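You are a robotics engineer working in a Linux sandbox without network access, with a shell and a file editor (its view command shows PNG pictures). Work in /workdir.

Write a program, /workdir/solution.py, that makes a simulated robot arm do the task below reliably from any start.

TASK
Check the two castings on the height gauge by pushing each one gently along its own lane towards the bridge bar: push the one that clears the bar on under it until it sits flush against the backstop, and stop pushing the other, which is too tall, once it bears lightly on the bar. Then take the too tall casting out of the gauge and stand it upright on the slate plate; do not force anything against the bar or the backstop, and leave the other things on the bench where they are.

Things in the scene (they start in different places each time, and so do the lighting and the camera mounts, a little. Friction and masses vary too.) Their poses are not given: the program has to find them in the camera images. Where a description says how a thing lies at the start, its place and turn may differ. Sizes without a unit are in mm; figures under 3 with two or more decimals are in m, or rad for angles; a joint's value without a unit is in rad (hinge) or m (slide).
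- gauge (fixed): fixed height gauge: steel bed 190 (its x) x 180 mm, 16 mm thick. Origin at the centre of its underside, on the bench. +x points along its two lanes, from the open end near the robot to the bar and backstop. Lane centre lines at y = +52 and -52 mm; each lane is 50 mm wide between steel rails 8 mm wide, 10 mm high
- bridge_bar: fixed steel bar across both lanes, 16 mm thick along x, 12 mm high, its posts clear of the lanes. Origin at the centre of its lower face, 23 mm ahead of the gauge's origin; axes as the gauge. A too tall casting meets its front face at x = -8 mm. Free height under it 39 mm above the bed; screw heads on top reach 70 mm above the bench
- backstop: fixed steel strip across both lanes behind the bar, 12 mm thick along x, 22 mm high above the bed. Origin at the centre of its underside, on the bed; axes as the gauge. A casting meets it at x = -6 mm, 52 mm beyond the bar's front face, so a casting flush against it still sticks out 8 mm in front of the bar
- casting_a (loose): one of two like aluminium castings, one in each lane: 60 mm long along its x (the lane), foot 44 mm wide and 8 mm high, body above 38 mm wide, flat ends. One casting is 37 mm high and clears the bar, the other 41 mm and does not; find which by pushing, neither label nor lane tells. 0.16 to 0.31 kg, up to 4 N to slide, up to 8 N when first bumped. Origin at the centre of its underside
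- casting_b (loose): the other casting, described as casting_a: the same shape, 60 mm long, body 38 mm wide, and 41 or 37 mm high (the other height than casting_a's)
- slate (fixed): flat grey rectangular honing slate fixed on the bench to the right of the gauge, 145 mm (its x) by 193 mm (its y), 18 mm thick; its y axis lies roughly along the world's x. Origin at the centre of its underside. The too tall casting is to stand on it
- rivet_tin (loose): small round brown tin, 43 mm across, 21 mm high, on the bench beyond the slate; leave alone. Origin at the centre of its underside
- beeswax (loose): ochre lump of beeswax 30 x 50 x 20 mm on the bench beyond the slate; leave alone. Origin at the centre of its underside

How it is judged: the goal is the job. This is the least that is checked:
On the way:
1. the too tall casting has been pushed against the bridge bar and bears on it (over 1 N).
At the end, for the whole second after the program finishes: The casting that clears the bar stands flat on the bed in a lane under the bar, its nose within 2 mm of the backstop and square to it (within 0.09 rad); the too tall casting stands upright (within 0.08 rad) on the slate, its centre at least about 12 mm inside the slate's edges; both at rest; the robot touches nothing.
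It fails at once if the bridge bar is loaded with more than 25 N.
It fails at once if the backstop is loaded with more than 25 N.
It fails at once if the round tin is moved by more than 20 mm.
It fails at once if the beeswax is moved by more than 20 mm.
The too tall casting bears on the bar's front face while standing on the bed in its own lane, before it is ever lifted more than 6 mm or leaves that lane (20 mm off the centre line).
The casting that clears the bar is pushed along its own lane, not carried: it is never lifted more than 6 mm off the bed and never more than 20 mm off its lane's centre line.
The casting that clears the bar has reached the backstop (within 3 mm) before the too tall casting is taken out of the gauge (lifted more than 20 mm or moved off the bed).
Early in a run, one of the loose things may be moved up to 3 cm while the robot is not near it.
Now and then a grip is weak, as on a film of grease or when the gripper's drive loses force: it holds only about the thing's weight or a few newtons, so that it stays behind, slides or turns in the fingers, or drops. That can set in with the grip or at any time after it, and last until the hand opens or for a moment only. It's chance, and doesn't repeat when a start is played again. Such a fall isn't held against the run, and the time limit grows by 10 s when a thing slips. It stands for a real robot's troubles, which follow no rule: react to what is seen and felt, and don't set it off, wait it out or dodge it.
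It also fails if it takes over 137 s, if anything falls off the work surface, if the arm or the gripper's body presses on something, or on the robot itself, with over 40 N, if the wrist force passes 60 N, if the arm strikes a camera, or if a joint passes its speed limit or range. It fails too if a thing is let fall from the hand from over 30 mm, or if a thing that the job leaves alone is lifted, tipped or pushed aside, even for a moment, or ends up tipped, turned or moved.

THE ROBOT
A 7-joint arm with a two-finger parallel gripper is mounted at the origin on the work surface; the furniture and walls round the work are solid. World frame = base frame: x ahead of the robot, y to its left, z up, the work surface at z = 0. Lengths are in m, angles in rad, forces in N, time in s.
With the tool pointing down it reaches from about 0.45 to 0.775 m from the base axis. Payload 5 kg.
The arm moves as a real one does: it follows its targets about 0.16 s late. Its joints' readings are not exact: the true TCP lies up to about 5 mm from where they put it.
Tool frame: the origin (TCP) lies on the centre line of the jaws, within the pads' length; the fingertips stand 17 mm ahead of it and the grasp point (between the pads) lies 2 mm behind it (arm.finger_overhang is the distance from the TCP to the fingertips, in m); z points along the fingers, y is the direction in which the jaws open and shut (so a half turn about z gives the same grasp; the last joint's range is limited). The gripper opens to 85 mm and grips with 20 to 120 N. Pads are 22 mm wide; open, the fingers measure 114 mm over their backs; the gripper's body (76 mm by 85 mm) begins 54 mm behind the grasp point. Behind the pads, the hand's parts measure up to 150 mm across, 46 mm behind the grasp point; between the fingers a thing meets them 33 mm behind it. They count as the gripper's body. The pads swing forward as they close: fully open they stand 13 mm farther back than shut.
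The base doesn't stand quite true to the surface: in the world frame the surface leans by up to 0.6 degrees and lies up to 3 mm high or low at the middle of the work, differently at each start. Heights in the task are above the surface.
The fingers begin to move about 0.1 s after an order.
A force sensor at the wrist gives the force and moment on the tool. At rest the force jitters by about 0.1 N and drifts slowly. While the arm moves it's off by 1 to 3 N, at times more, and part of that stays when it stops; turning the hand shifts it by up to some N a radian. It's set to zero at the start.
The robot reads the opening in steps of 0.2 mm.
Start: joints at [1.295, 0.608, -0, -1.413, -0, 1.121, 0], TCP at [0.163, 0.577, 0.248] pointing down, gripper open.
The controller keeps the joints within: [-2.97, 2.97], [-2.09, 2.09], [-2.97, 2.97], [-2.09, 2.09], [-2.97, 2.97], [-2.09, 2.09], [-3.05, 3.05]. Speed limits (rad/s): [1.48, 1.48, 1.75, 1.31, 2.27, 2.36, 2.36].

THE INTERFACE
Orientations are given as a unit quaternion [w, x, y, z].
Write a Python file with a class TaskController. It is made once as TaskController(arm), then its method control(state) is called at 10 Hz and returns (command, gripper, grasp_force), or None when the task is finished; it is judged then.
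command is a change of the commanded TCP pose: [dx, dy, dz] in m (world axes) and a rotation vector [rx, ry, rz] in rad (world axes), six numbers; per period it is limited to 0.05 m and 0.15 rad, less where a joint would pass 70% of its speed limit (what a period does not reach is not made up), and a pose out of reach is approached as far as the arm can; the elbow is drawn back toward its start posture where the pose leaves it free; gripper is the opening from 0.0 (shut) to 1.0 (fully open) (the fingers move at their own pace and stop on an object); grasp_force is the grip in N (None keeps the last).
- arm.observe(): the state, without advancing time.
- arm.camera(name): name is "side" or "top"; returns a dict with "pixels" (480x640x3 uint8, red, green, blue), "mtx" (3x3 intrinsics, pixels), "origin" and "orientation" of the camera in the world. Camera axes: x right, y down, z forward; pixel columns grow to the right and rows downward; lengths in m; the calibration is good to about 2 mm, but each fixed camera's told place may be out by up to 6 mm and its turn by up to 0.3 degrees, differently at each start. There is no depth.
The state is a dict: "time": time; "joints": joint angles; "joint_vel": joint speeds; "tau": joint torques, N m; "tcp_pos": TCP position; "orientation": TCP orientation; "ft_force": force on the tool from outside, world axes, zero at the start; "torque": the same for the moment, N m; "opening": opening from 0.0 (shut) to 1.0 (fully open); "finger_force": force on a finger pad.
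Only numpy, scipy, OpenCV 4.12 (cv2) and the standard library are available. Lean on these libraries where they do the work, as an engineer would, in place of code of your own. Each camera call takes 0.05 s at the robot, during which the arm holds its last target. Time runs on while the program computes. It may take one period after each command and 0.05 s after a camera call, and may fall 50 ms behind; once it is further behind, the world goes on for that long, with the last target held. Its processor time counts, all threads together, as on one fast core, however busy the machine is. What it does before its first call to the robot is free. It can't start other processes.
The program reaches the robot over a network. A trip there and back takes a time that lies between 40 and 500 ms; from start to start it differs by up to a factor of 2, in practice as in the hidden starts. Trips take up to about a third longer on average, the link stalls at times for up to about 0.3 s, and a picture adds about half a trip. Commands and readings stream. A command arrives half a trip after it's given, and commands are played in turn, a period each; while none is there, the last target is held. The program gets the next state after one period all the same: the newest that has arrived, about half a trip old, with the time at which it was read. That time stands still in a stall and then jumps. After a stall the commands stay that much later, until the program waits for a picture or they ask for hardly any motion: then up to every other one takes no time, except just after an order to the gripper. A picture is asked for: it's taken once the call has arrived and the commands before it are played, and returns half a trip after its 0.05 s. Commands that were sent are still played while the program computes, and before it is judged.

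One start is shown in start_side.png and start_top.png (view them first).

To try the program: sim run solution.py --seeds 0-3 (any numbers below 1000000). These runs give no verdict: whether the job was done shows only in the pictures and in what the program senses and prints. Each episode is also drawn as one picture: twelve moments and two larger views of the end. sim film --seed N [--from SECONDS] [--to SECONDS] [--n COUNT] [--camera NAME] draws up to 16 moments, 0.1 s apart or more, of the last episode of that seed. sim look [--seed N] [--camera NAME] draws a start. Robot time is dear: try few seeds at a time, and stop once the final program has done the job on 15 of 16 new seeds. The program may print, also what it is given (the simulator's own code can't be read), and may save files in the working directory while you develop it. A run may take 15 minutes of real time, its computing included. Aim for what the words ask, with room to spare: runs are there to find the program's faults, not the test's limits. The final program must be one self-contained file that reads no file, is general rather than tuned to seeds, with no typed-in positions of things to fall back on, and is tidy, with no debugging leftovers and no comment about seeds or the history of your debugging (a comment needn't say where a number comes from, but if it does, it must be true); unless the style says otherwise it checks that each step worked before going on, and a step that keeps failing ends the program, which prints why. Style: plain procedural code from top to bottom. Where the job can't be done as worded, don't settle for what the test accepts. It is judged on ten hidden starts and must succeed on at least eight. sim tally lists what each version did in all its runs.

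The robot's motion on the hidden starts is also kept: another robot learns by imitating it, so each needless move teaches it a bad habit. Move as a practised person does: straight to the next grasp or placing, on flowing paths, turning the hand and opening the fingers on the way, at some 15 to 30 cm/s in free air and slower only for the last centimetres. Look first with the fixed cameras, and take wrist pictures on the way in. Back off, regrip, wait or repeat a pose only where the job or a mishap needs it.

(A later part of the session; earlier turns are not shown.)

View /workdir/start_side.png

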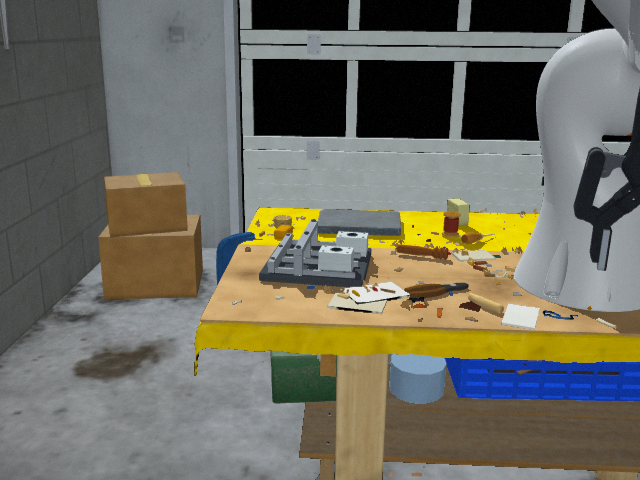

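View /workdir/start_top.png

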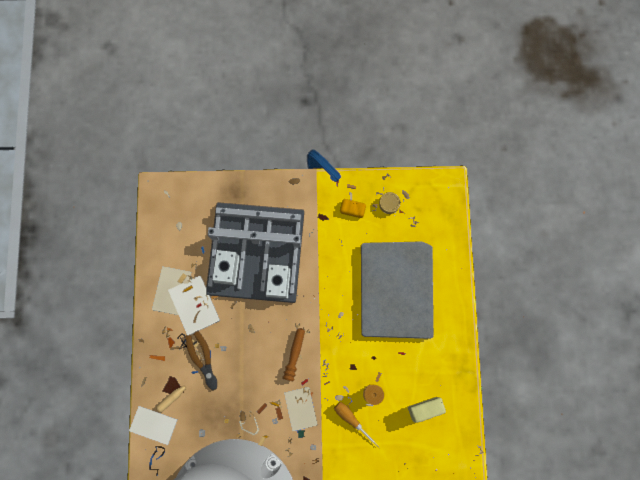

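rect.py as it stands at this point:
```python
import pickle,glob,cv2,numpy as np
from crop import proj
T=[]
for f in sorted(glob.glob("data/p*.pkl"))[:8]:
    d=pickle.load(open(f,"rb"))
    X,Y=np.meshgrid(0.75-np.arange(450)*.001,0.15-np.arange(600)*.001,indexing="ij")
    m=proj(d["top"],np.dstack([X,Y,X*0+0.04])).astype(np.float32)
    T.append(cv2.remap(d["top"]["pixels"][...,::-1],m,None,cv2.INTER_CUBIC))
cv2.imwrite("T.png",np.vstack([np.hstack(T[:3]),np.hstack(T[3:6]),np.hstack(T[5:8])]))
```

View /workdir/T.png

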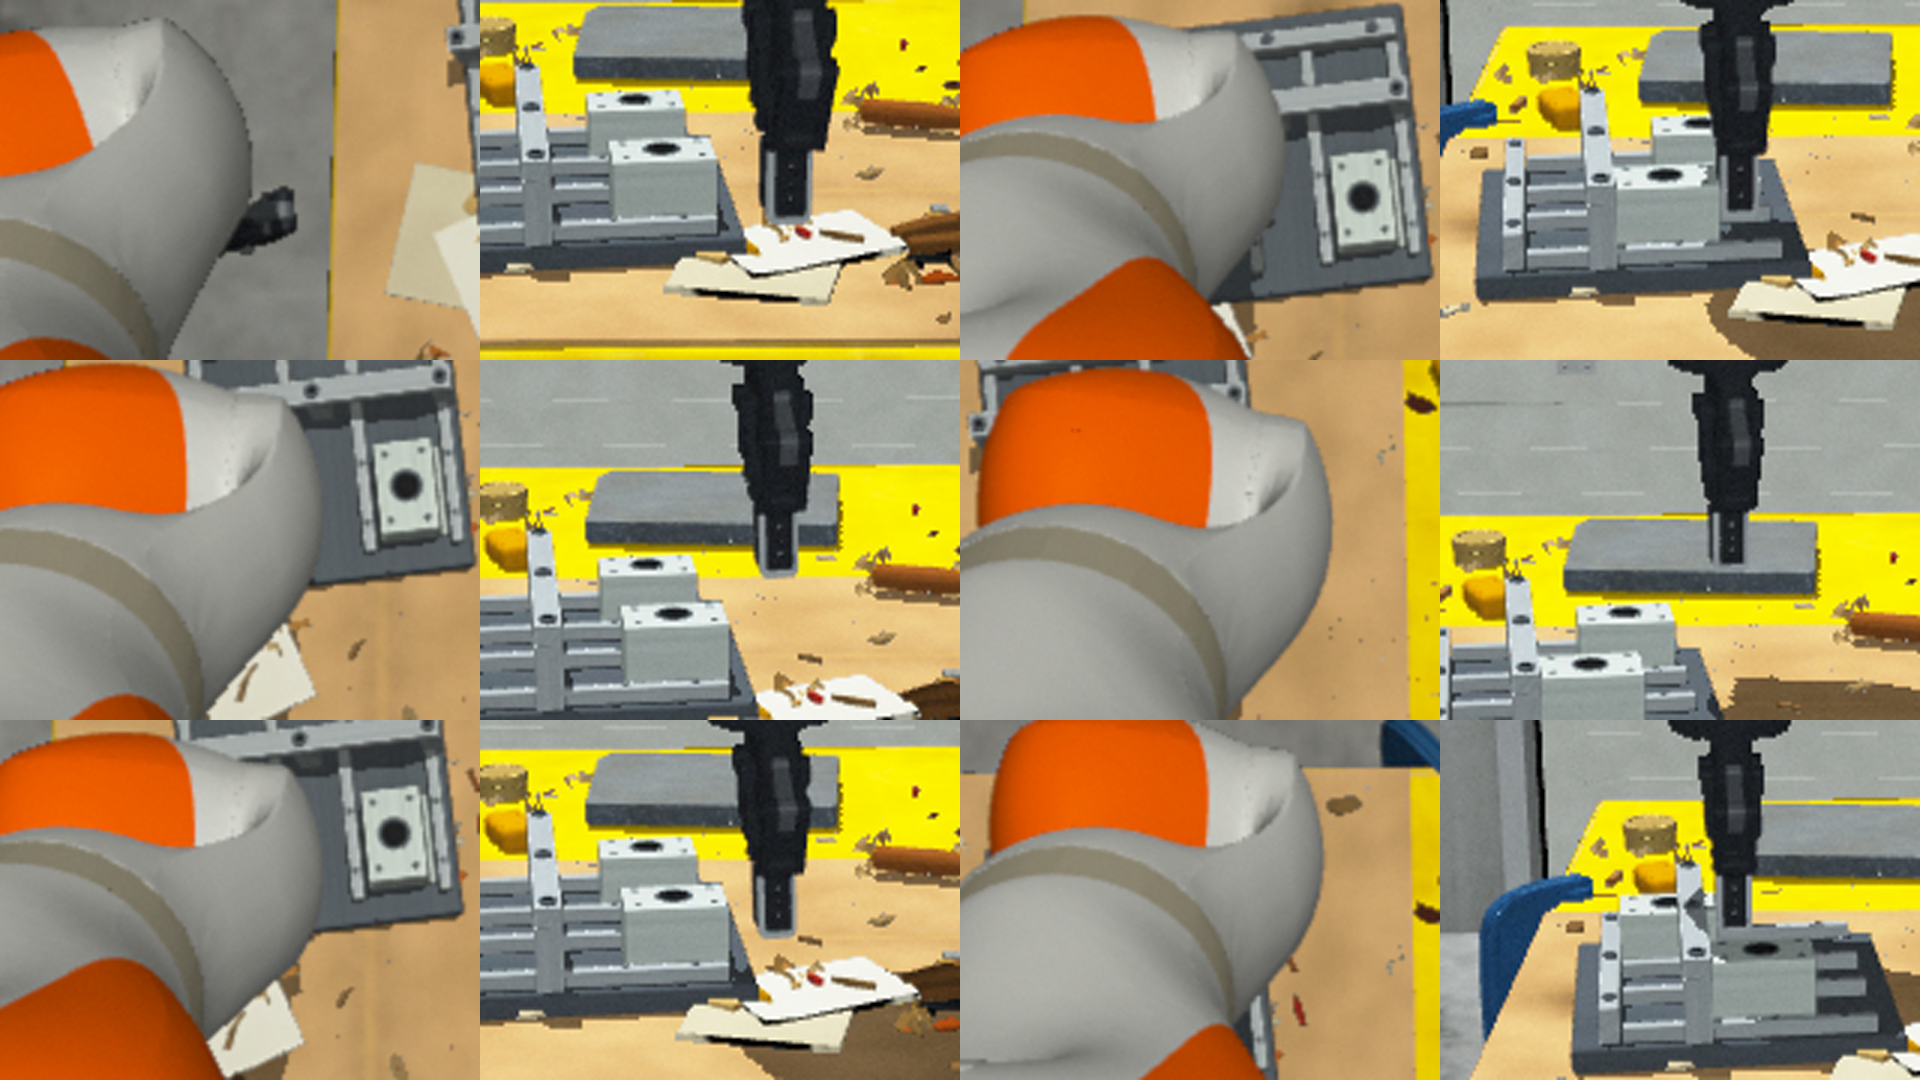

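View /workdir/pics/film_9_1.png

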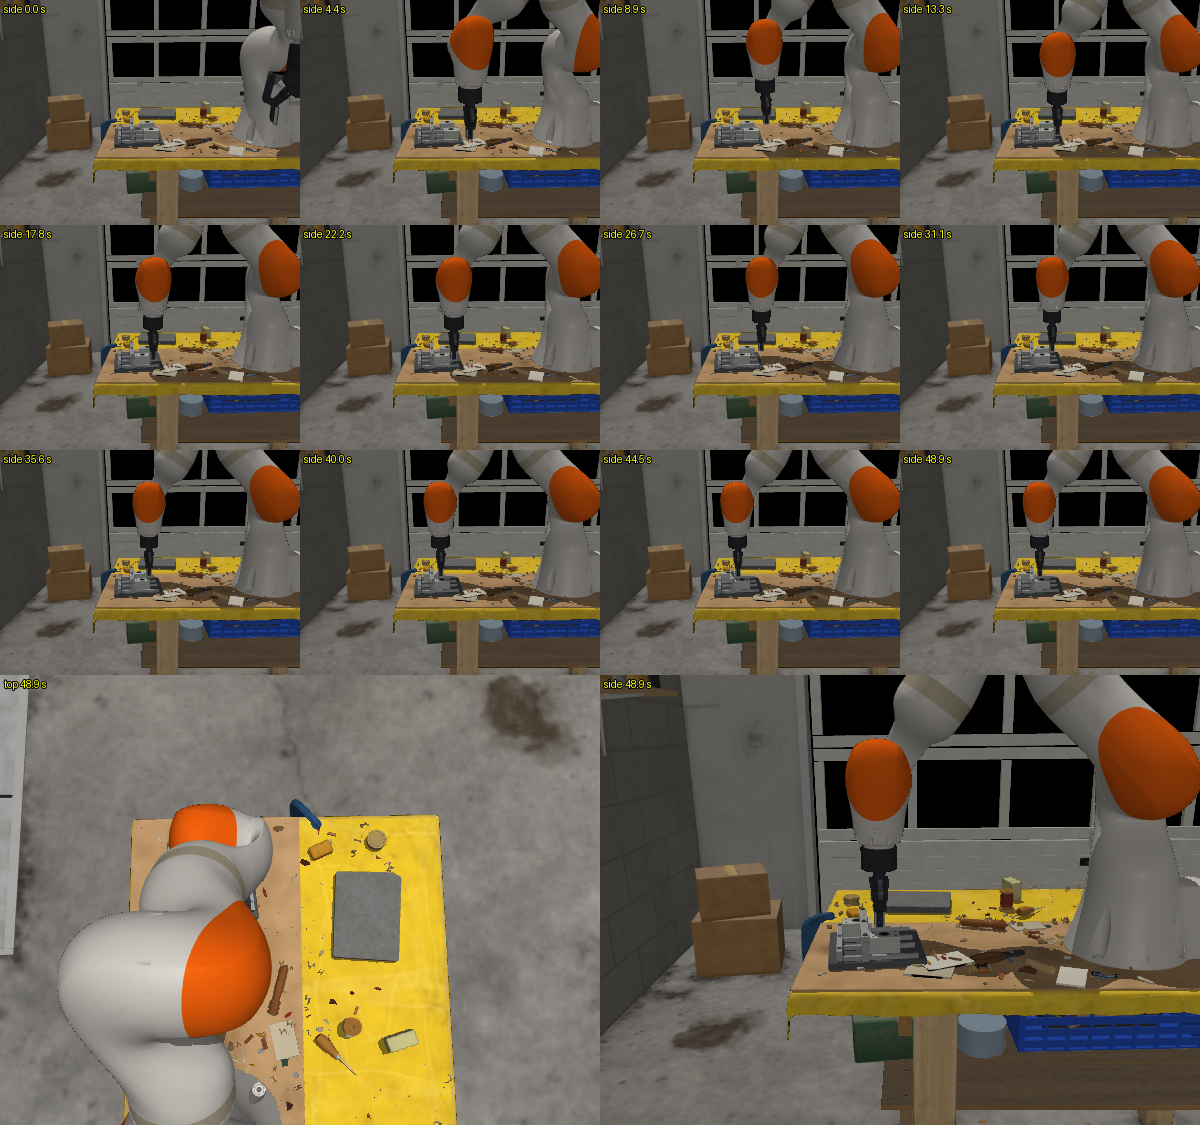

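```bash
cd /workdir; cat > solution.py <<'E'
"""Check two castings on the height gauge and stand the too tall one on the slate.

The cameras place things to about a centimetre; touch does the rest. The arm is stiff and its
readings come late, so wherever a contact is possible the command may run only a little ahead of
the last position reported, which bounds the force whatever the delay.

A pose is [x, y, z, yaw] of the TCP. Steps that move the arm are generators that yield one command
a period. Lengths are in m, angles in rad, forces in N.
"""
from types import SimpleNamespace

import cv2
import numpy as np
from scipy.ndimage import map_coordinates
from scipy.optimize import minimize
from scipy.spatial import cKDTree
from scipy.spatial.transform import Rotation

PERIOD = 0.1

# The things, with the gauge's parts in the gauge's frame.
BED_SIZE = np.array([0.190, 0.180])
BED_TOP = 0.016
RAIL_TOP = 0.026
LANES = (0.052, -0.052)
BAR_FACE = 0.015
BACKSTOP_FACE = 0.067
SCREWS = np.array([[0.023, y, 0.070] for y in (-0.083, 0.0, 0.083)]
                  + [[0.073, y, 0.039] for y in (-0.070, 0.0, 0.070)])
CASTING_LENGTH = 0.060
CASTING_WIDTH = 0.038
TALL_HEIGHT = 0.041
MEAN_HEIGHT = 0.039
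BORE_RADIUS = 0.011
SLATE_SIZE = np.array([0.193, 0.145])
SLATE_TOP = 0.018

# The hand.
FULL_OPENING = 0.085
PUSH_OPENING = 0.013
READY_OPENING = 0.070
GRIP_FORCE = 20.0
PAD_HALF_WIDTH = 0.011
TIPS_BELOW_TCP = 0.015      # with the jaws at a casting's width
WRIST_TO_TCP = 0.282
WRIST_MIN_RADIUS = 0.418
PAD_TOUCH = 0.05

# Heights of the TCP, and where along a lane it is when the pushed casting is stopped.
PUSH_HEIGHT = BED_TOP + 0.037
GRASP_HEIGHT = 0.034        # above the casting's underside
HOVER_HEIGHT = 0.115
LIFT = 0.036
AT_BAR = BAR_FACE - CASTING_LENGTH - PAD_HALF_WIDTH
AT_BACKSTOP = BACKSTOP_FACE - CASTING_LENGTH - PAD_HALF_WIDTH

CAMERA_DOUBT = 0.013        # how far the hand may be from where the cameras put it
PUSH_LEAD = 0.0012          # about 11 N against a hard stop
SET_DOWN_LEAD = 0.0015
CLOSING_LEAD = 0.008
ATTEMPTS = 4


class StepFailed(Exception):
    """A step did not work and the job cannot go on."""


# ---------------------------------------------------------------- geometry

def turn(yaw):
    return Rotation.from_euler("z", yaw).as_matrix()


def to_world(frame, points):
    return frame[:3] + np.asarray(points) @ turn(frame[3]).T


def to_frame(frame, points):
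    return (np.asarray(points) - frame[:3]) @ turn(frame[3])


def pose_in(frame, x, y, z):
    return np.append(to_world(frame, [x, y, z]), frame[3])


def raised(pose, height):
    return pose + [0.0, 0.0, height, 0.0]


def lies_over(frame, size, point, margin=0.0):
    return bool(np.all(np.abs(to_frame(frame, point)[:2]) < size / 2 + margin))


def camera_axes(picture):
    return Rotation.from_quat(picture["orientation"], scalar_first=True).as_matrix()


def project(picture, points):
    rays = (points - picture["origin"]) @ camera_axes(picture) @ picture["mtx"].T
    return rays[..., :2] / rays[..., 2:]


def unproject(picture, pixels, height):
    rays = np.insert(pixels, 2, 1, axis=-1) @ np.linalg.inv(picture["mtx"]).T @ camera_axes(picture).T
    return picture["origin"] + rays * (height - picture["origin"][2]) / rays[..., 2:]


# ---------------------------------------------------------------- vision

def spot_map(picture):
    """How much each pixel looks like the middle of a small dark spot."""
    grey = cv2.cvtColor(picture["pixels"], cv2.COLOR_RGB2GRAY).astype(np.float32)
    smooth = cv2.GaussianBlur(np.log(grey + 10), (0, 0), 1.2)
    xx, yy, xy = (cv2.Sobel(smooth, -1, *order) for order in ((2, 0), (0, 2), (1, 1)))
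    return (xx + yy) / 2 - np.hypot((xx - yy) / 2, xy)


def sample(image, pixels):
    return map_coordinates(image, [pixels[..., 1], pixels[..., 0]], order=3, prefilter=False)


def climb(score, start, steps):
    """The local maximum of score near start."""
    simplex = np.vstack([start, start + np.diag(steps)])
    options = {"initial_simplex": simplex, "xatol": min(steps) / 30, "fatol": 1.0}
    return minimize(lambda p: -score(p), start, method="Nelder-Mead", options=options).x


def find_gauge(top):
    """The gauge's pose, from the pattern of screw heads on its bar and backstop."""
    spots = spot_map(top)
    peaks = (spots == cv2.dilate(spots, np.ones((5, 5)))) & (spots > 0.08)
    pixels = np.argwhere(peaks)[:, ::-1].astype(float)
    points = unproject(top, pixels, SCREWS[0, 2])
    span = SCREWS[2, 1] - SCREWS[0, 1]
    ends = points[cKDTree(points).query_pairs(span + 0.006, output_type="ndarray")]
    across = ends[:, 0] - ends[:, 1]
    across *= np.sign(across[:, 1:2])
    yaws = np.arctan2(-across[:, 0], across[:, 1])
    could_be_bar = (np.linalg.norm(across, axis=1) > span - 0.006) & (np.abs(yaws) < 0.8)
    if not could_be_bar.any():
        raise StepFailed("the gauge is not in the top picture")
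    middles, yaws = ends[could_be_bar].mean(axis=1), yaws[could_be_bar]
    screws = middles[:, None] + (SCREWS - SCREWS[1]) @ turn(yaws).swapaxes(1, 2)
    misses = np.minimum(cKDTree(pixels).query(project(top, screws))[0], 4.0).sum(axis=1)
    best = misses.argmin()
    if misses[best] > 8.0:
        raise StepFailed("the gauge is not in the top picture")
    x, y, _ = middles[best] - turn(yaws[best]) @ SCREWS[1]

    def fit(p):
        return np.sqrt(sample(spots, project(top, to_world(np.insert(p, 2, 0), SCREWS))).clip(0)).sum()

    return np.insert(climb(fit, np.array([x, y, yaws[best]]), [0.001, 0.001, 0.01]), 2, 0)


def align_side_picture(side, gauge):
    """The side picture with its calibration shifted so that the gauge's screws fall into place."""
    spots = spot_map(side)
    screws = project(side, to_world(gauge, SCREWS))

    def fit(shift):
        return np.sqrt(sample(spots, screws + shift[..., None, :]).clip(0)).sum(axis=-1)

    shifts = np.mgrid[-13:14, -13:14].reshape(2, -1).T.astype(float)
    mtx = side["mtx"].copy()
    mtx[:2, 2] += climb(fit, shifts[fit(shifts).argmax()], [0.5, 0.5])
    return dict(side, mtx=mtx)


def plan_view(picture, frame, xs, ys, height):
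    """The picture resampled on a level grid in a frame, with xs down the rows."""
    grid = np.stack(np.meshgrid(xs, ys, [height], indexing="ij"), axis=-1)[:, :, 0]
    pixels = project(picture, to_world(frame, grid)).astype(np.float32)
    return cv2.remap(picture["pixels"], pixels, None, cv2.INTER_LINEAR)


def match_casting(picture, frame, half_size, height, cell, rim):
    """Best match, near a frame's origin and along its x, of a casting's bright top and dark bore.

    The pattern takes in a darker rim of the given width. Returns the score and [x, y, height].
    """
    half_top = np.array([CASTING_LENGTH, CASTING_WIDTH]) / 2
    rows, columns = np.round((half_top + rim) / cell).astype(int)
    x, y = np.mgrid[-rows:rows + 1, -columns:columns + 1] * cell
    pattern = (np.abs(x) <= half_top[0]) & (np.abs(y) <= half_top[1]) & (np.hypot(x, y) > BORE_RADIUS)
    pattern = cv2.GaussianBlur(pattern.astype(np.float32), (0, 0), 0.001 / cell)
    reach = np.round(np.array(half_size) / cell).astype(int)
    xs, ys = (np.arange(-n, n + 1) * cell for n in reach + [rows, columns])
    whiteness = plan_view(picture, frame, xs, ys, height).min(axis=2).astype(np.float32)
    _, score, _, place = cv2.minMaxLoc(cv2.matchTemplate(whiteness, pattern, cv2.TM_CCOEFF_NORMED))
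    return score, np.append((place[::-1] - reach) * cell, height)


def find_in_lane(picture, gauge, lane):
    """The centre [x, y], in the gauge's frame, of the casting in front of the bar in a lane."""
    middle = np.array([-0.055, lane])
    score, place = match_casting(picture, pose_in(gauge, *middle, 0.0), (0.045, 0.014),
                                 BED_TOP + MEAN_HEIGHT, cell=0.0005, rim=-0.003)
    if score < 0.55:
        raise StepFailed(f"no casting is seen in the lane at y = {lane:+.3f}")
    return middle + place[:2]


def find_slate(top, gauge):
    """The slate's pose, x along its long side: the grey patch of its size to the gauge's right."""
    cell = 0.002
    xs, ys = np.arange(-0.35, 0.25, cell), np.arange(-0.55, -0.05, cell)
    frame = np.append(gauge[:3], 0.0)
    hsv = cv2.cvtColor(plan_view(top, frame, xs, ys, SLATE_TOP), cv2.COLOR_RGB2HSV)
    grey = cv2.morphologyEx((hsv[..., 1] < 70).astype(np.uint8), cv2.MORPH_OPEN, np.ones((25, 25)))
    for outline in cv2.findContours(grey, cv2.RETR_LIST, cv2.CHAIN_APPROX_SIMPLE)[0]:
        corners = cv2.boxPoints(cv2.minAreaRect(outline))[:, ::-1] * cell + [xs[0], ys[0]]
        long, short = sorted(np.diff(corners[:3], axis=0), key=np.linalg.norm, reverse=True)
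        if np.allclose(np.linalg.norm([long, short], axis=1), SLATE_SIZE, atol=0.02):
            return np.append(to_world(frame, [*corners.mean(axis=0), 0.0]), np.arctan2(long[1], long[0]))
    raise StepFailed("the slate is not in the top picture")


def find_fallen_casting(top, gauge, slate):
    """The pose of a casting standing anywhere between the gauge and the slate."""
    def best_match(centre, yaws, half_size, height, cell):
        matches = []
        for yaw in yaws:
            frame = np.array([*centre[:2], 0.0, yaw])
            score, place = match_casting(top, frame, (half_size, half_size), height, cell, rim=0.004)
            matches.append((score, pose_in(frame, *place)))
        return max(matches, key=lambda match: match[0])

    _, rough = best_match((gauge + slate) / 2, np.arange(-1.5, 1.6, 0.26), 0.26, BED_TOP + TALL_HEIGHT, 0.003)
    support = support_height(gauge, slate, rough[:3])
    score, casting = best_match(rough, rough[3] + np.arange(-0.24, 0.25, 0.03), 0.012,
                                support + TALL_HEIGHT, 0.001)
    if score < 0.55:
        raise StepFailed("the fallen casting is not seen standing; it may lie on its side")
    return raised(casting, -TALL_HEIGHT)


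def support_height(gauge, slate, point):
    if lies_over(gauge, BED_SIZE, point):
        return BED_TOP
    return SLATE_TOP if lies_over(slate, SLATE_SIZE, point) else 0.0


def stands_on_slate(side, gauge, place):
    """Whether the side picture shows a casting's top where one was set down."""
    frame = np.array([*place[:2], 0.0, place[3]])
    score, _ = match_casting(align_side_picture(side, gauge), frame, (0.015, 0.030),
                             SLATE_TOP + TALL_HEIGHT, cell=0.001, rim=-0.003)
    return score > 0.55


# ---------------------------------------------------------------- motion

def hand_orientation(pose):
    """Fingers down, the wrist leaning outwards just enough where the pose is too near the base."""
    outwards = max(np.cos(pose[3] - np.arctan2(pose[1], pose[0])), 0.7)
    lean = np.arcsin(max(WRIST_MIN_RADIUS - np.hypot(*pose[:2]), 0.0) / (WRIST_TO_TCP * outwards))
    return Rotation.from_euler("ZYX", [pose[3], lean, np.pi])


def command(robot, pose):
    """One period's command, taking the target to pose."""
    shift = pose[:3] - robot.pose[:3]
    twist = (hand_orientation(pose) * hand_orientation(robot.pose).inv()).as_rotvec()
    robot.pose = pose
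    return np.append(shift, twist), robot.opening / FULL_OPENING, GRIP_FORCE


def path_through(start, *legs):
    """Poses, a period apart, along legs of (pose, speed), with corners and ends smoothed."""
    poses = np.array([start] + [pose for pose, _ in legs])
    moves = np.diff(poses, axis=0)
    durations = np.linalg.norm(moves[:, :3], axis=1) / [speed for _, speed in legs]
    times = np.append(0.0, np.cumsum(np.maximum(durations, np.abs(moves[:, 3]) / 0.8)))
    ticks = np.arange(-2, np.ceil(times[-1] / PERIOD) + 4) * PERIOD
    weights = np.array([1, 2, 2, 1]) / 6
    return np.column_stack([np.convolve(np.interp(ticks, times, axis), weights, "valid") for axis in poses.T])


def travel(robot, *legs):
    for pose in path_through(robot.pose, *legs):
        yield command(robot, pose)


def swing(start, end, speed):
    """Legs from start to end that curve round the robot's base."""
    shares = np.linspace(0.0, 1.0, 9)[1:]
    radii = np.interp(shares, [0, 1], [np.hypot(*p[:2]) for p in (start, end)])
    bearings = np.interp(shares, [0, 1], [np.arctan2(p[1], p[0]) for p in (start, end)])
    poses = start + np.outer(shares, end - start)
    poses[:, 0], poses[:, 1] = radii * np.cos(bearings), radii * np.sin(bearings)
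    return [(pose, speed) for pose in poses]


def wait_for(robot, condition, seconds):
    """Hold still until condition() is true; returns whether it came true in time."""
    for _ in range(round(seconds / PERIOD)):
        if condition():
            return True
        yield command(robot, robot.pose)
    return condition()


def feed(room, speed, creep):
    """The next step towards a limit: at speed while it is far, easing to creep, never past it."""
    return float(np.clip(min(room, max(0.5 * room, creep * PERIOD)), 0.0, speed * PERIOD))


def jaw_gap(robot):
    return robot.state["opening"] * FULL_OPENING


def holds_casting(robot):
    return jaw_gap(robot) > CASTING_WIDTH - 0.008


# ---------------------------------------------------------------- steps of the job

def at_tail(casting):
    """Where along the lane the TCP is when the pads meet a casting's tail."""
    return casting[0] - CASTING_LENGTH / 2 - PAD_HALF_WIDTH


def push(robot, gauge, stops, doubt, tail=None):
    """Push along the lane until the casting bears on one of the stops.

    The arm reads each stop's place up to doubt early or late. Given the place of the casting's
    tail, with its own doubt, the first touch narrows that down. Returns the stop that was met
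    and how late the arm read it.
    """
    stops, early, late = list(stops), -doubt, doubt
    x, y, z = to_frame(gauge, robot.pose[:3])
    forces = []
    for _ in range(round(25.0 / PERIOD)):
        seen = to_frame(gauge, robot.state["tcp_pos"])[0]
        forces.append(-robot.state["ft_force"] @ turn(gauge[3])[:, 0])
        resistance = forces[-1] - np.median(forces[-20:])
        if tail is not None:
            if robot.state["finger_force"] > PAD_TOUCH:
                late, tail = min(late, seen - tail[0] + tail[1] + 0.001), None
            elif seen > tail[0] + late:
                raise StepFailed("the fingers did not meet the casting")
            else:
                early = max(early, seen - tail[0] - tail[1])
        if resistance > 4.0 and seen > stops[0] + early - 0.003:
            return stops[0], seen - stops[0]
        if resistance > 12.0:
            raise StepFailed("the casting jammed in its lane")
        if seen > stops[0] + late + 0.0005 and len(stops) > 1:
            stops.pop(0)
        if seen > stops[0] + late + 0.004:
            raise StepFailed("the casting was not stopped where it should have been")
        free_run = feed(stops[0] + early - x, 0.045 if tail is None else 0.025, creep=0.006)
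        x += max(free_run, feed(seen + PUSH_LEAD - x, 0.003, creep=0.003))
        yield command(robot, pose_in(gauge, x, y, z))
    raise StepFailed("the push made no headway")


def gauge_castings(robot, gauge, castings):
    """Push both castings as far as they go.

    Returns the gauge's pose, corrected by touch, and the too tall casting's y in it.
    """
    robot.opening = PUSH_OPENING
    hover = pose_in(gauge, at_tail(castings[0]) - CAMERA_DOUBT, castings[0][1], HOVER_HEIGHT)
    yield from travel(robot, *swing(robot.pose, hover, 0.28))

    # A casting may have been moved while the arm came over.
    side = align_side_picture(robot.arm.camera("side"), gauge)
    tail_doubts = [0.001, 0.001]
    for i, lane in enumerate(LANES):
        x = find_in_lane(side, gauge, lane)[0]
        if abs(x - castings[i][0]) > 0.002:
            castings[i], tail_doubts[i] = np.array([x, lane]), 0.0025
    left, right = castings

    entry = at_tail(left) - CAMERA_DOUBT - 0.002
    yield from travel(robot, (pose_in(gauge, entry, left[1], HOVER_HEIGHT - 0.02), 0.15),
                      (pose_in(gauge, entry, left[1], PUSH_HEIGHT), 0.12))
    stop, error = yield from push(robot, gauge, [AT_BAR, AT_BACKSTOP], CAMERA_DOUBT + 0.002,
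                                  tail=(at_tail(left), tail_doubts[0]))
    gauge = pose_in(gauge, error, 0.0, 0.0)
    left_is_tall = stop == AT_BAR

    entry = at_tail(right) - 0.007
    yield from travel(robot, (pose_in(gauge, stop - 0.005, left[1], PUSH_HEIGHT), 0.05),
                      (pose_in(gauge, entry - 0.003, 0.015, PUSH_HEIGHT + 0.008), 0.16),
                      (pose_in(gauge, entry, right[1], PUSH_HEIGHT), 0.16))
    yield from push(robot, gauge, [AT_BACKSTOP if left_is_tall else AT_BAR], 0.0015)
    return gauge, (left if left_is_tall else right)[1]


def grip(robot):
    """Close on the casting, centring the hand once a pad touches it; returns whether it is held."""
    jaw_axis = turn(robot.pose[3])[:, 1]
    centre = robot.pose
    yield from wait_for(robot, lambda: np.linalg.norm(robot.state["tcp_pos"] - centre[:3]) < 0.015, 1.5)
    moments = []
    for _ in range(round(6.0 / PERIOD)):
        moments.append(robot.state["torque"] @ turn(robot.pose[3])[:, 0])
        if robot.state["finger_force"] > PAD_TOUCH or not holds_casting(robot):
            break
        robot.opening = max(robot.opening - 0.0025, min(robot.opening, jaw_gap(robot) - CLOSING_LEAD))
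        yield command(robot, centre)

    off_centre = (jaw_gap(robot) - CASTING_WIDTH) / 2
    if off_centre > 0.001:
        side = np.sign(moments[-1] - np.median(moments[-5:]))
        centre = centre + np.append(side * off_centre * jaw_axis, 0.0)
        yield from travel(robot, (centre, 0.05))
    robot.opening = 0.0
    firm = yield from wait_for(robot, lambda: robot.state["finger_force"] > 0.6 * GRIP_FORCE, 2.0)
    return firm and holds_casting(robot)


def carry(robot, gauge, place):
    """Lift the casting, clear of the bar, over to just above place; returns whether it is still held."""
    start = robot.pose
    height = max(start[2], place[2]) + LIFT
    x, y, _ = to_frame(gauge, start[:3])
    clear_x = BAR_FACE - CASTING_LENGTH / 2 - 0.018
    clear_y = -BED_SIZE[1] / 2 - 0.040
    if y > clear_y and x < BAR_FACE:
        x = min(x, clear_x)
        legs = [(pose_in(gauge, x, y, height), 0.10), (pose_in(gauge, x, clear_y, height), 0.20)]
    else:
        legs = [(raised(start, height - start[2]), 0.10)]
    legs += [(raised(place, LIFT - 0.008), 0.20), (raised(place, 0.006), 0.06)]
    for pose, _ in legs:
        pose[3] = start[3]
    for pose in path_through(start, *legs):
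        if not holds_casting(robot):
            return False
        yield command(robot, pose)
    return True


def set_down(robot, place):
    """Lower the casting until the slate takes its weight; returns whether it was still held."""
    forces = []
    for _ in range(round(12.0 / PERIOD)):
        seen = robot.state["tcp_pos"][2]
        forces.append(robot.state["ft_force"][2])
        if not holds_casting(robot):
            return False
        if forces[-1] - np.median(forces) > 4.0 or seen < place[2] - 0.010:
            return True
        step = feed(robot.pose[2] - seen + SET_DOWN_LEAD, 0.005, creep=0.005)
        yield command(robot, raised(robot.pose, -step))
    raise StepFailed("the casting could not be lowered onto the slate")


def let_go(robot):
    """Open the hand, and rise clear of the casting."""
    robot.opening = READY_OPENING
    for _ in range(3):
        yield command(robot, robot.pose)
    yield from travel(robot, (raised(robot.pose, 0.070), 0.15))


def grasp_pose(gauge, slate, casting):
    """The TCP's pose for gripping a fallen casting, with the fingertips above what lies beside it."""
    grasp = raised(casting, GRASP_HEIGHT)
    for frame, size, top in ((gauge, BED_SIZE, RAIL_TOP), (slate, SLATE_SIZE, SLATE_TOP)):
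        if lies_over(frame, size, casting[:3], margin=0.055):
            grasp[2] = max(grasp[2], top + 0.007 + TIPS_BELOW_TCP)
    return grasp


def job(robot):
    top = robot.arm.camera("top")
    seen_gauge = find_gauge(top)
    slate = find_slate(top, seen_gauge)
    castings = [find_in_lane(top, seen_gauge, lane) for lane in LANES]

    gauge, tall_y = yield from gauge_castings(robot, seen_gauge, castings)
    print(f"the too tall casting is in the {'left' if tall_y > 0 else 'right'} lane")
    correction = gauge - seen_gauge

    # Back off the casting just pushed, and come down round the too tall one.
    x, y, _ = to_frame(gauge, robot.pose[:3])
    grasp = pose_in(gauge, BAR_FACE - CASTING_LENGTH / 2, tall_y, BED_TOP + GRASP_HEIGHT)
    held_at = GRASP_HEIGHT
    yield command(robot, pose_in(gauge, x - 0.003, y, PUSH_HEIGHT))
    approach = [(pose_in(gauge, x - 0.010, y, grasp[2] + LIFT), 0.12), (raised(grasp, LIFT), 0.16)]

    for _ in range(ATTEMPTS):
        robot.opening = READY_OPENING
        yield from travel(robot, *approach, (grasp, 0.10))
        if not (yield from grip(robot)):
            print("the grip is not firm; gripping again")
            robot.opening = READY_OPENING
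            yield from wait_for(robot, lambda: jaw_gap(robot) > READY_OPENING - 0.005, 2.0)
            if holds_casting(robot):
                grasp, approach = robot.pose, []
                continue
        correction[:2] += (robot.pose - grasp)[:2]

        place = np.array([*(slate + correction)[:2], SLATE_TOP + held_at, grasp[3]])
        placed = (yield from carry(robot, gauge, place)) and (yield from set_down(robot, place))
        yield from let_go(robot)
        if placed and stands_on_slate(robot.arm.camera("side"), seen_gauge, place - correction):
            print("the too tall casting stands on the slate")
            return

        print("the casting is not where it should stand; looking for it")
        lookout = pose_in(gauge, -0.030, 0.220, HOVER_HEIGHT + 0.03)
        yield from travel(robot, *swing(robot.pose, lookout, 0.28))
        casting = find_fallen_casting(robot.arm.camera("top"), seen_gauge, slate)
        if lies_over(slate, SLATE_SIZE, casting[:3], margin=-0.035):
            print("the too tall casting stands on the slate")
            return
        grasp = grasp_pose(seen_gauge, slate, casting) + correction
        held_at = grasp[2] - casting[2]
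        approach = swing(robot.pose, raised(grasp, 0.060), 0.25)
    raise StepFailed(f"the casting was not brought to the slate in {ATTEMPTS} attempts")


def run(robot):
    """The job; if a step fails, say why and take the load off whatever the fingers touch."""
    heading = Rotation.from_quat(robot.state["orientation"], scalar_first=True).apply([1.0, 0.0, 0.0])
    robot.pose = np.append(robot.state["tcp_pos"], np.arctan2(heading[1], heading[0]))
    try:
        yield from job(robot)
    except StepFailed as reason:
        print(f"stopped: {reason}")
        yield from travel(robot, (pose_in(robot.pose, -0.010, 0.0, 0.005), 0.05))


class TaskController:
    def __init__(self, arm):
        self.robot = SimpleNamespace(arm=arm, state=None, pose=None, opening=FULL_OPENING)
        self.steps = run(self.robot)

    def control(self, state):
        self.robot.state = state
        return next(self.steps, None)
E
cat > vt.py <<'E'
import pickle,glob,time,numpy as np,solution as S
np.set_printoptions(suppress=True,precision=1,linewidth=200)
mc=S.match_casting; sc=[]
def m(*a,**k):
    r=mc(*a,**k); sc.append(round(r[0],2)); return r
S.match_casting=m
for f in sorted(glob.glob("data/p*.pkl")):
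    d=pickle.load(open(f,"rb")); t=time.process_time(); sc.clear()
    g=S.find_gauge(d["top"]); sl=S.find_slate(d["top"],g); c=[S.find_in_lane(d["top"],g,l) for l in S.LANES]; t1=time.process_time()
    s=S.align_side_picture(d["side"],g); c2=[S.find_in_lane(s,g,l) for l in S.LANES]; t2=time.process_time()
    print(g*1e3,sl*1e3,np.ravel(c)*1e3,(np.ravel(c2)-np.ravel(c))*1e3,(s["mtx"]-d["side"]["mtx"])[:2,2],sc,round(t1-t,2),round(t2-t1,2))
    sc.clear(); fc=S.find_fallen_casting(d["top"],g,sl); print("    ",S.to_frame(g,fc[:3])*1e3,round(fc[3]-g[3],2),max(sc[:12]),max(sc[12:]),round(time.process_time()-t2,2))
E
python3 vt.py; python3 - <<'E'
import pickle,numpy as np
log,*_=pickle.load(open("/workdir/data/e_0.513.pkl","rb"))
print([round(s["finger_force"],3) for s,_ in log[:90]])
print([round(s["opening"]*85,1) for s,_ in log[:25]])
E
```

```text
[ 520.5  -45.3    0.  -181. ] [ 380.7 -308.3    0.    34.5] [-35.5  53.5 -44.  -51.5] [  1.5 -12.    0.    3. ] [2.5 3.1] [0.96, 0.96, 0.95, 0.92] 0.03 0.02
     [-44.4 -52.   16. ] 0.01 0.84 0.95 0.06
[533.5 -29.3   0.   -2.4] [ 454.1 -290.2    0.  3108.3] [-56.5  52.5 -38.5 -52.5] [-1.  -4.5 -0.5  6.5] [-0.  -0.8] [0.95, 0.95, 0.94, 0.9] 0.03 0.02
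     [-39.2 -53.3  16. ] 0.0 0.76 0.91 0.07
[ 541.   -46.2    0.  -154.9] [ 457.6 -319.6    0.    66.6] [-42.   53.  -52.5 -52. ] [ 1.  -7.5 -0.5  8. ] [-0.4  4.1] [0.96, 0.96, 0.95, 0.92] 0.03 0.01
     [-53.1 -52.   16. ] -0.02 0.83 0.94 0.06
[513.1  27.7   0.  103.3] [ 428.1 -303.3    0.     0. ] [-49.5  52.5 -43.  -53. ] [ -1.  -12.    0.5   1.5] [-1.6 -0.4] [0.95, 0.95, 0.94, 0.91] 0.03 0.02
     [-43.7 -53.9  16. ] 0.02 0.75 0.88 0.06
[522.3 -45.9   0.  -98. ] [ 437.3 -348.9    0.     0. ] [-58.   51.5 -57.5 -51. ] [-1.   2.  -0.5 -7.5] [-1.   0.9] [0.95, 0.96, 0.94, 0.92] 0.03 0.01
     [-58.2 -52.2  16. ] -0.01 0.72 0.88 0.06
[469.6 -42.    0.  -64.5] [ 397.3 -311.     0.  3072.7] [-30.5  52.5 -39.5 -52.5] [  0.    2.5  -0.5 -10. ] [ 1.4 -0.2] [0.95, 0.96, 0.93, 0.92] 0.03 0.01
     [-39.8 -52.5  16. ] 0.0 0.67 0.89 0.06
[ 512.7  -38.9    0.  -162.4] [ 410.5 -315.3    0.    62.4] [-40.5  52.  -33.5 -52. ] [  1.  -10.5  -0.5   1. ] [-4.4  1.6] [0.95, 0.95, 0.95, 0.91] 0.02 0.01
     [-33.7 -52.4  16. ] -0.01 0.73 0.89 0.05
[ 503.   -35.4    0.  -112.7] [ 392.4 -357.6    0.    71.3] [-51.   52.5 -37.  -53. ] [ 0.5 -9.5  0.   7.5] [ 0.2 -1. ] [0.96, 0.96, 0.94, 0.9] 0.03 0.01
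     [-51.9  52.8  16. ] -0.03 0.75 0.88 0.05
[0.0, 0.0, 0.0, 0.0, 0.0, 0.0, 0.0, 0.0, 0.0, 0.0, 0.0, 0.0, 0.0, 0.0, 0.0, 0.0, 0.0, 0.0, 0.0, 0.0, 0.0, 0.0, 0.0, 0.0, 0.0, 0.0, 0.0, 0.0, 0.0, 0.0, 0.0, 0.0, 0.0, 0.0, 0.0, 0.0, 0.0, 0.0, 0.0, 0.0, 0.0, 0.0, 0.0, 0.0, 0.0, 0.0, 0.0, 0.0, 0.0, 0.0, 0.0, 0.0, 0.0, 0.0, 0.0, 0.0, 0.0, 0.0, 0.0, 0.0, 0.0, 0.0, 0.0, 0.0, 0.0, 0.0, 0.0, 0.0, 0.0, 0.0, 0.0, 0.0, 0.0, 0.0, 0.0, 0.286, 0.241, 0.211, 0.215, 0.206, 0.216, 0.213, 0.212, 0.21, 0.208, 0.211, 0.218, 0.212, 0.219, 0.208]
[85.0, 85.0, 85.0, 85.0, 85.0, 85.0, 85.0, 75.0, 55.1, 52.6, 37.2, 13.2, 12.7, 12.7, 12.7, 12.7, 12.7, 12.7, 12.7, 12.7, 12.7, 12.7, 12.7, 12.7, 12.7]
```

```bash
cd /workdir; python3 - <<'E'
s=open("solution.py").read()
s=s.replace("(0.045, 0.014)","(0.045, 0.020)")
s=s.replace("""        x = find_in_lane(side, gauge, lane)[0]
""","""        x = along_sight_line(side, gauge, find_in_lane(side, gauge, lane), castings[i][1])
""")
s=s.replace('''def find_slate(''','''def along_sight_line(picture, gauge, point, y):
    """The x at which the camera's line of sight through point reaches y, all in the gauge's frame."""
    sight = point - to_frame(gauge, picture["origin"])[:2]
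    return point[0] + (y - point[1]) * sight[0] / sight[1]


def find_slate(''')
s=s.replace("tail[1] + 0.001), None","tail[1] + 0.002), None")
open("solution.py","w").write(s)
E
sed -i 's/c2=\[S.find_in_lane(s,g,l) for l in S.LANES\]/c2=[[S.along_sight_line(s,g,S.find_in_lane(s,g,l),k[1]),k[1]] for l,k in zip(S.LANES,c)]/' vt.py; python3 vt.py | grep -v '^  '
cat > tail.py <<'E'

import pickle as _pk
_LOG=[];_PICS=[];_PH=["start"]
def _wrap(name):
    f=globals()[name]
    def w(robot,*a,**k):
        _PH.append(name); t=robot.state["time"]; n=len(_LOG)
        r=yield from f(robot,*a,**k)
        _PH.pop(); print(f"  {name} {t:.1f}-{robot.state['time']:.1f} ->",r if name!="push" else np.round(np.array(r)*1e3,1), np.round(robot.pose*1e3,1))
        return r
    globals()[name]=w
for _n in ("push","grip","carry","set_down","let_go"): _wrap(_n)
_mc=match_casting;_SC=[]
def match_casting(*a,**k):
    r=_mc(*a,**k); _SC.append((round(r[0],2),*np.round(r[1][:2]*1e3,1).tolist())); return r
class _Arm:
    def __init__(s,a): s.a=a
    def camera(s,n):
        p=s.a.camera(n); _PICS.append((n,p)); return p
_TC=TaskController
class TaskController(_TC):
    def __init__(s,arm): super().__init__(_Arm(arm))
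    def control(s,st):
        c=super().control(st); _LOG.append((st,s.robot.pose,s.robot.opening,_PH[-1]))
        if c is None:
            g=find_gauge(_PICS[0][1]); name=f"r_{g[0]*1e4:.0f}_{g[1]*1e4:.0f}"
            _pk.dump((_LOG,_PICS,g),open(f"/workdir/data/{name}.pkl","wb")); print("  ",name,_SC[:5],_SC[-1])
            F=np.array([l[0]["ft_force"] for l in _LOG]);ph=np.array([l[3] for l in _LOG])
            print("   peak |F| xyz:",{str(p):np.abs(F[ph==p]).max(0).round(1).tolist() for p in dict.fromkeys(ph)})
        return c
E
cat > show.py <<'E'
import pickle,sys,numpy as np,solution as S
log,pics,g=pickle.load(open(f"data/{sys.argv[1]}.pkl","rb")); R=S.turn(g[3])
np.set_printoptions(suppress=True,precision=1,linewidth=200)
for st,p,o,ph in log:
    if float(sys.argv[2])<=st["time"]<=float(sys.argv[3]): print(f"{st['time']:.2f} {ph:8s}",S.to_frame(g,p[:3])*1e3,S.to_frame(g,st["tcp_pos"])*1e3,st["ft_force"]@R,f"Mx{(st['torque']@R)[0]:.2f} o{o*1e3:.1f} {st['opening']*85:.1f} ff{st['finger_force']:.2f}")
E
cat solution.py tail.py > dbg.py; sim run dbg.py --seeds 0-1
```

```text
[ 520.5  -45.3    0.  -181. ] [ 380.7 -308.3    0.    34.5] [-35.5  53.5 -44.  -51.5] [-1.4  0.   0.6  0. ] [2.5 3.1] [0.96, 0.96, 0.95, 0.92] 0.03 0.02
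[533.5 -29.3   0.   -2.4] [ 454.1 -290.2    0.  3108.3] [-56.5  52.5 -38.5 -52.5] [-1.2  0.  -0.1  0. ] [-0.  -0.8] [0.95, 0.95, 0.94, 0.9] 0.03 0.02
[ 541.   -46.2    0.  -154.9] [ 457.6 -319.6    0.    66.6] [-42.   53.  -52.5 -52. ] [-0.5  0.   0.9  0. ] [-0.4  4.1] [0.96, 0.96, 0.95, 0.92] 0.03 0.02
[513.1  27.7   0.  103.3] [ 428.1 -303.3    0.     0. ] [-49.5  52.5 -43.  -53. ] [0.2 0.  0.4 0. ] [-1.6 -0.4] [0.95, 0.95, 0.94, 0.91] 0.03 0.02
[522.3 -45.9   0.  -98. ] [ 437.3 -348.9    0.     0. ] [-58.   51.5 -57.5 -51. ] [-0.8  0.  -1.2  0. ] [-1.   0.9] [0.95, 0.96, 0.94, 0.92] 0.03 0.02
[469.6 -42.    0.  -64.5] [ 397.3 -311.     0.  3072.7] [-30.5  52.5 -39.5 -52.5] [ 0.2  0.  -1.   0. ] [ 1.4 -0.2] [0.95, 0.96, 0.93, 0.92] 0.03 0.01
[ 512.7  -38.9    0.  -162.4] [ 410.5 -315.3    0.    62.4] [-40.5  52.  -33.5 -52. ] [-1.1  0.  -0.3  0. ] [-4.4  1.6] [0.95, 0.95, 0.95, 0.91] 0.03 0.02
[ 503.   -35.4    0.  -112.7] [ 392.4 -357.6    0.    71.3] [-51.   52.5 -37.  -53. ] [-0.8  0.   1.   0. ] [ 0.2 -1. ] [0.96, 0.96, 0.94, 0.9] 0.03 0.02
seed 0: stopped at 25.65 s: the force at the wrist passed 60 N (25.65 s)
  peaks (forces smoothed over 0.04 s; joint_speed as a share of its limit): {'wrist_N': 60.77, 'joint_speed': 0.31}
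  printed:
      push 4.6-8.0 -> [-56.   -6.7] [ 469.3   16.9   53.  -181. ]
      push 9.2-13.4 -> [-4.  0.] [ 501.9  -94.3   53.  -181. ]
    the too tall casting is in the left lane
      grip 15.1-18.2 -> True [ 508.2    7.7   50.  -181. ]
      carry 18.2-21.1 -> True [ 373.7 -309.2   58.  -181. ]
      set_down 21.1-25.2 -> True [ 373.7 -309.2   49.2 -181. ]
seed 1: ran (30.3 s)
  peaks (forces smoothed over 0.04 s; joint_speed as a share of its limit): {'wrist_N': 44.99, 'joint_speed': 0.31}
  printed:
      push 4.5-10.4 -> [-56.   2.] [455.2  74.5  53.  103.3]
      push 11.7-15.9 -> [-4.  -0.3] [517.4 -25.1  53.  103.3]
    the too tall casting is in the left lane
      grip 17.7-20.7 -> True [495.5  72.1  50.  103.3]
      carry 20.7-23.7 -> True [ 430.8 -309.6   58.   103.3]
      set_down 23.7-26.9 -> True [ 430.8 -309.6   52.1  103.3]
      let_go 26.9-28.1 -> None [ 430.8 -309.6  122.1  103.3]
    the too tall casting stands on the slate
       r_5131_277 [(0.95, 5.5, 0.5), (0.95, 12.0, -1.0), (0.94, 4.5, -11.5), (0.91, 12.5, 0.5), (0.65, -3.0, -9.0)] (0.65, -3.0, -9.0)
       peak |F| xyz: {'start': [12.6, 1.8, 9.5], 'push': [5.0, 0.7, 2.2], 'grip': [3.8, 30.1, 29.4], 'carry': [4.0, 32.6, 32.0], 'set_down': [2.3, 1.3, 2.8], 'let_go': [6.4, 3.0, 35.9]}
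seed 0 drawn, picture: /workdir/pics/film_11_0.png
seed 1 drawn, picture: /workdir/pics/film_11_1.png
2 run
```

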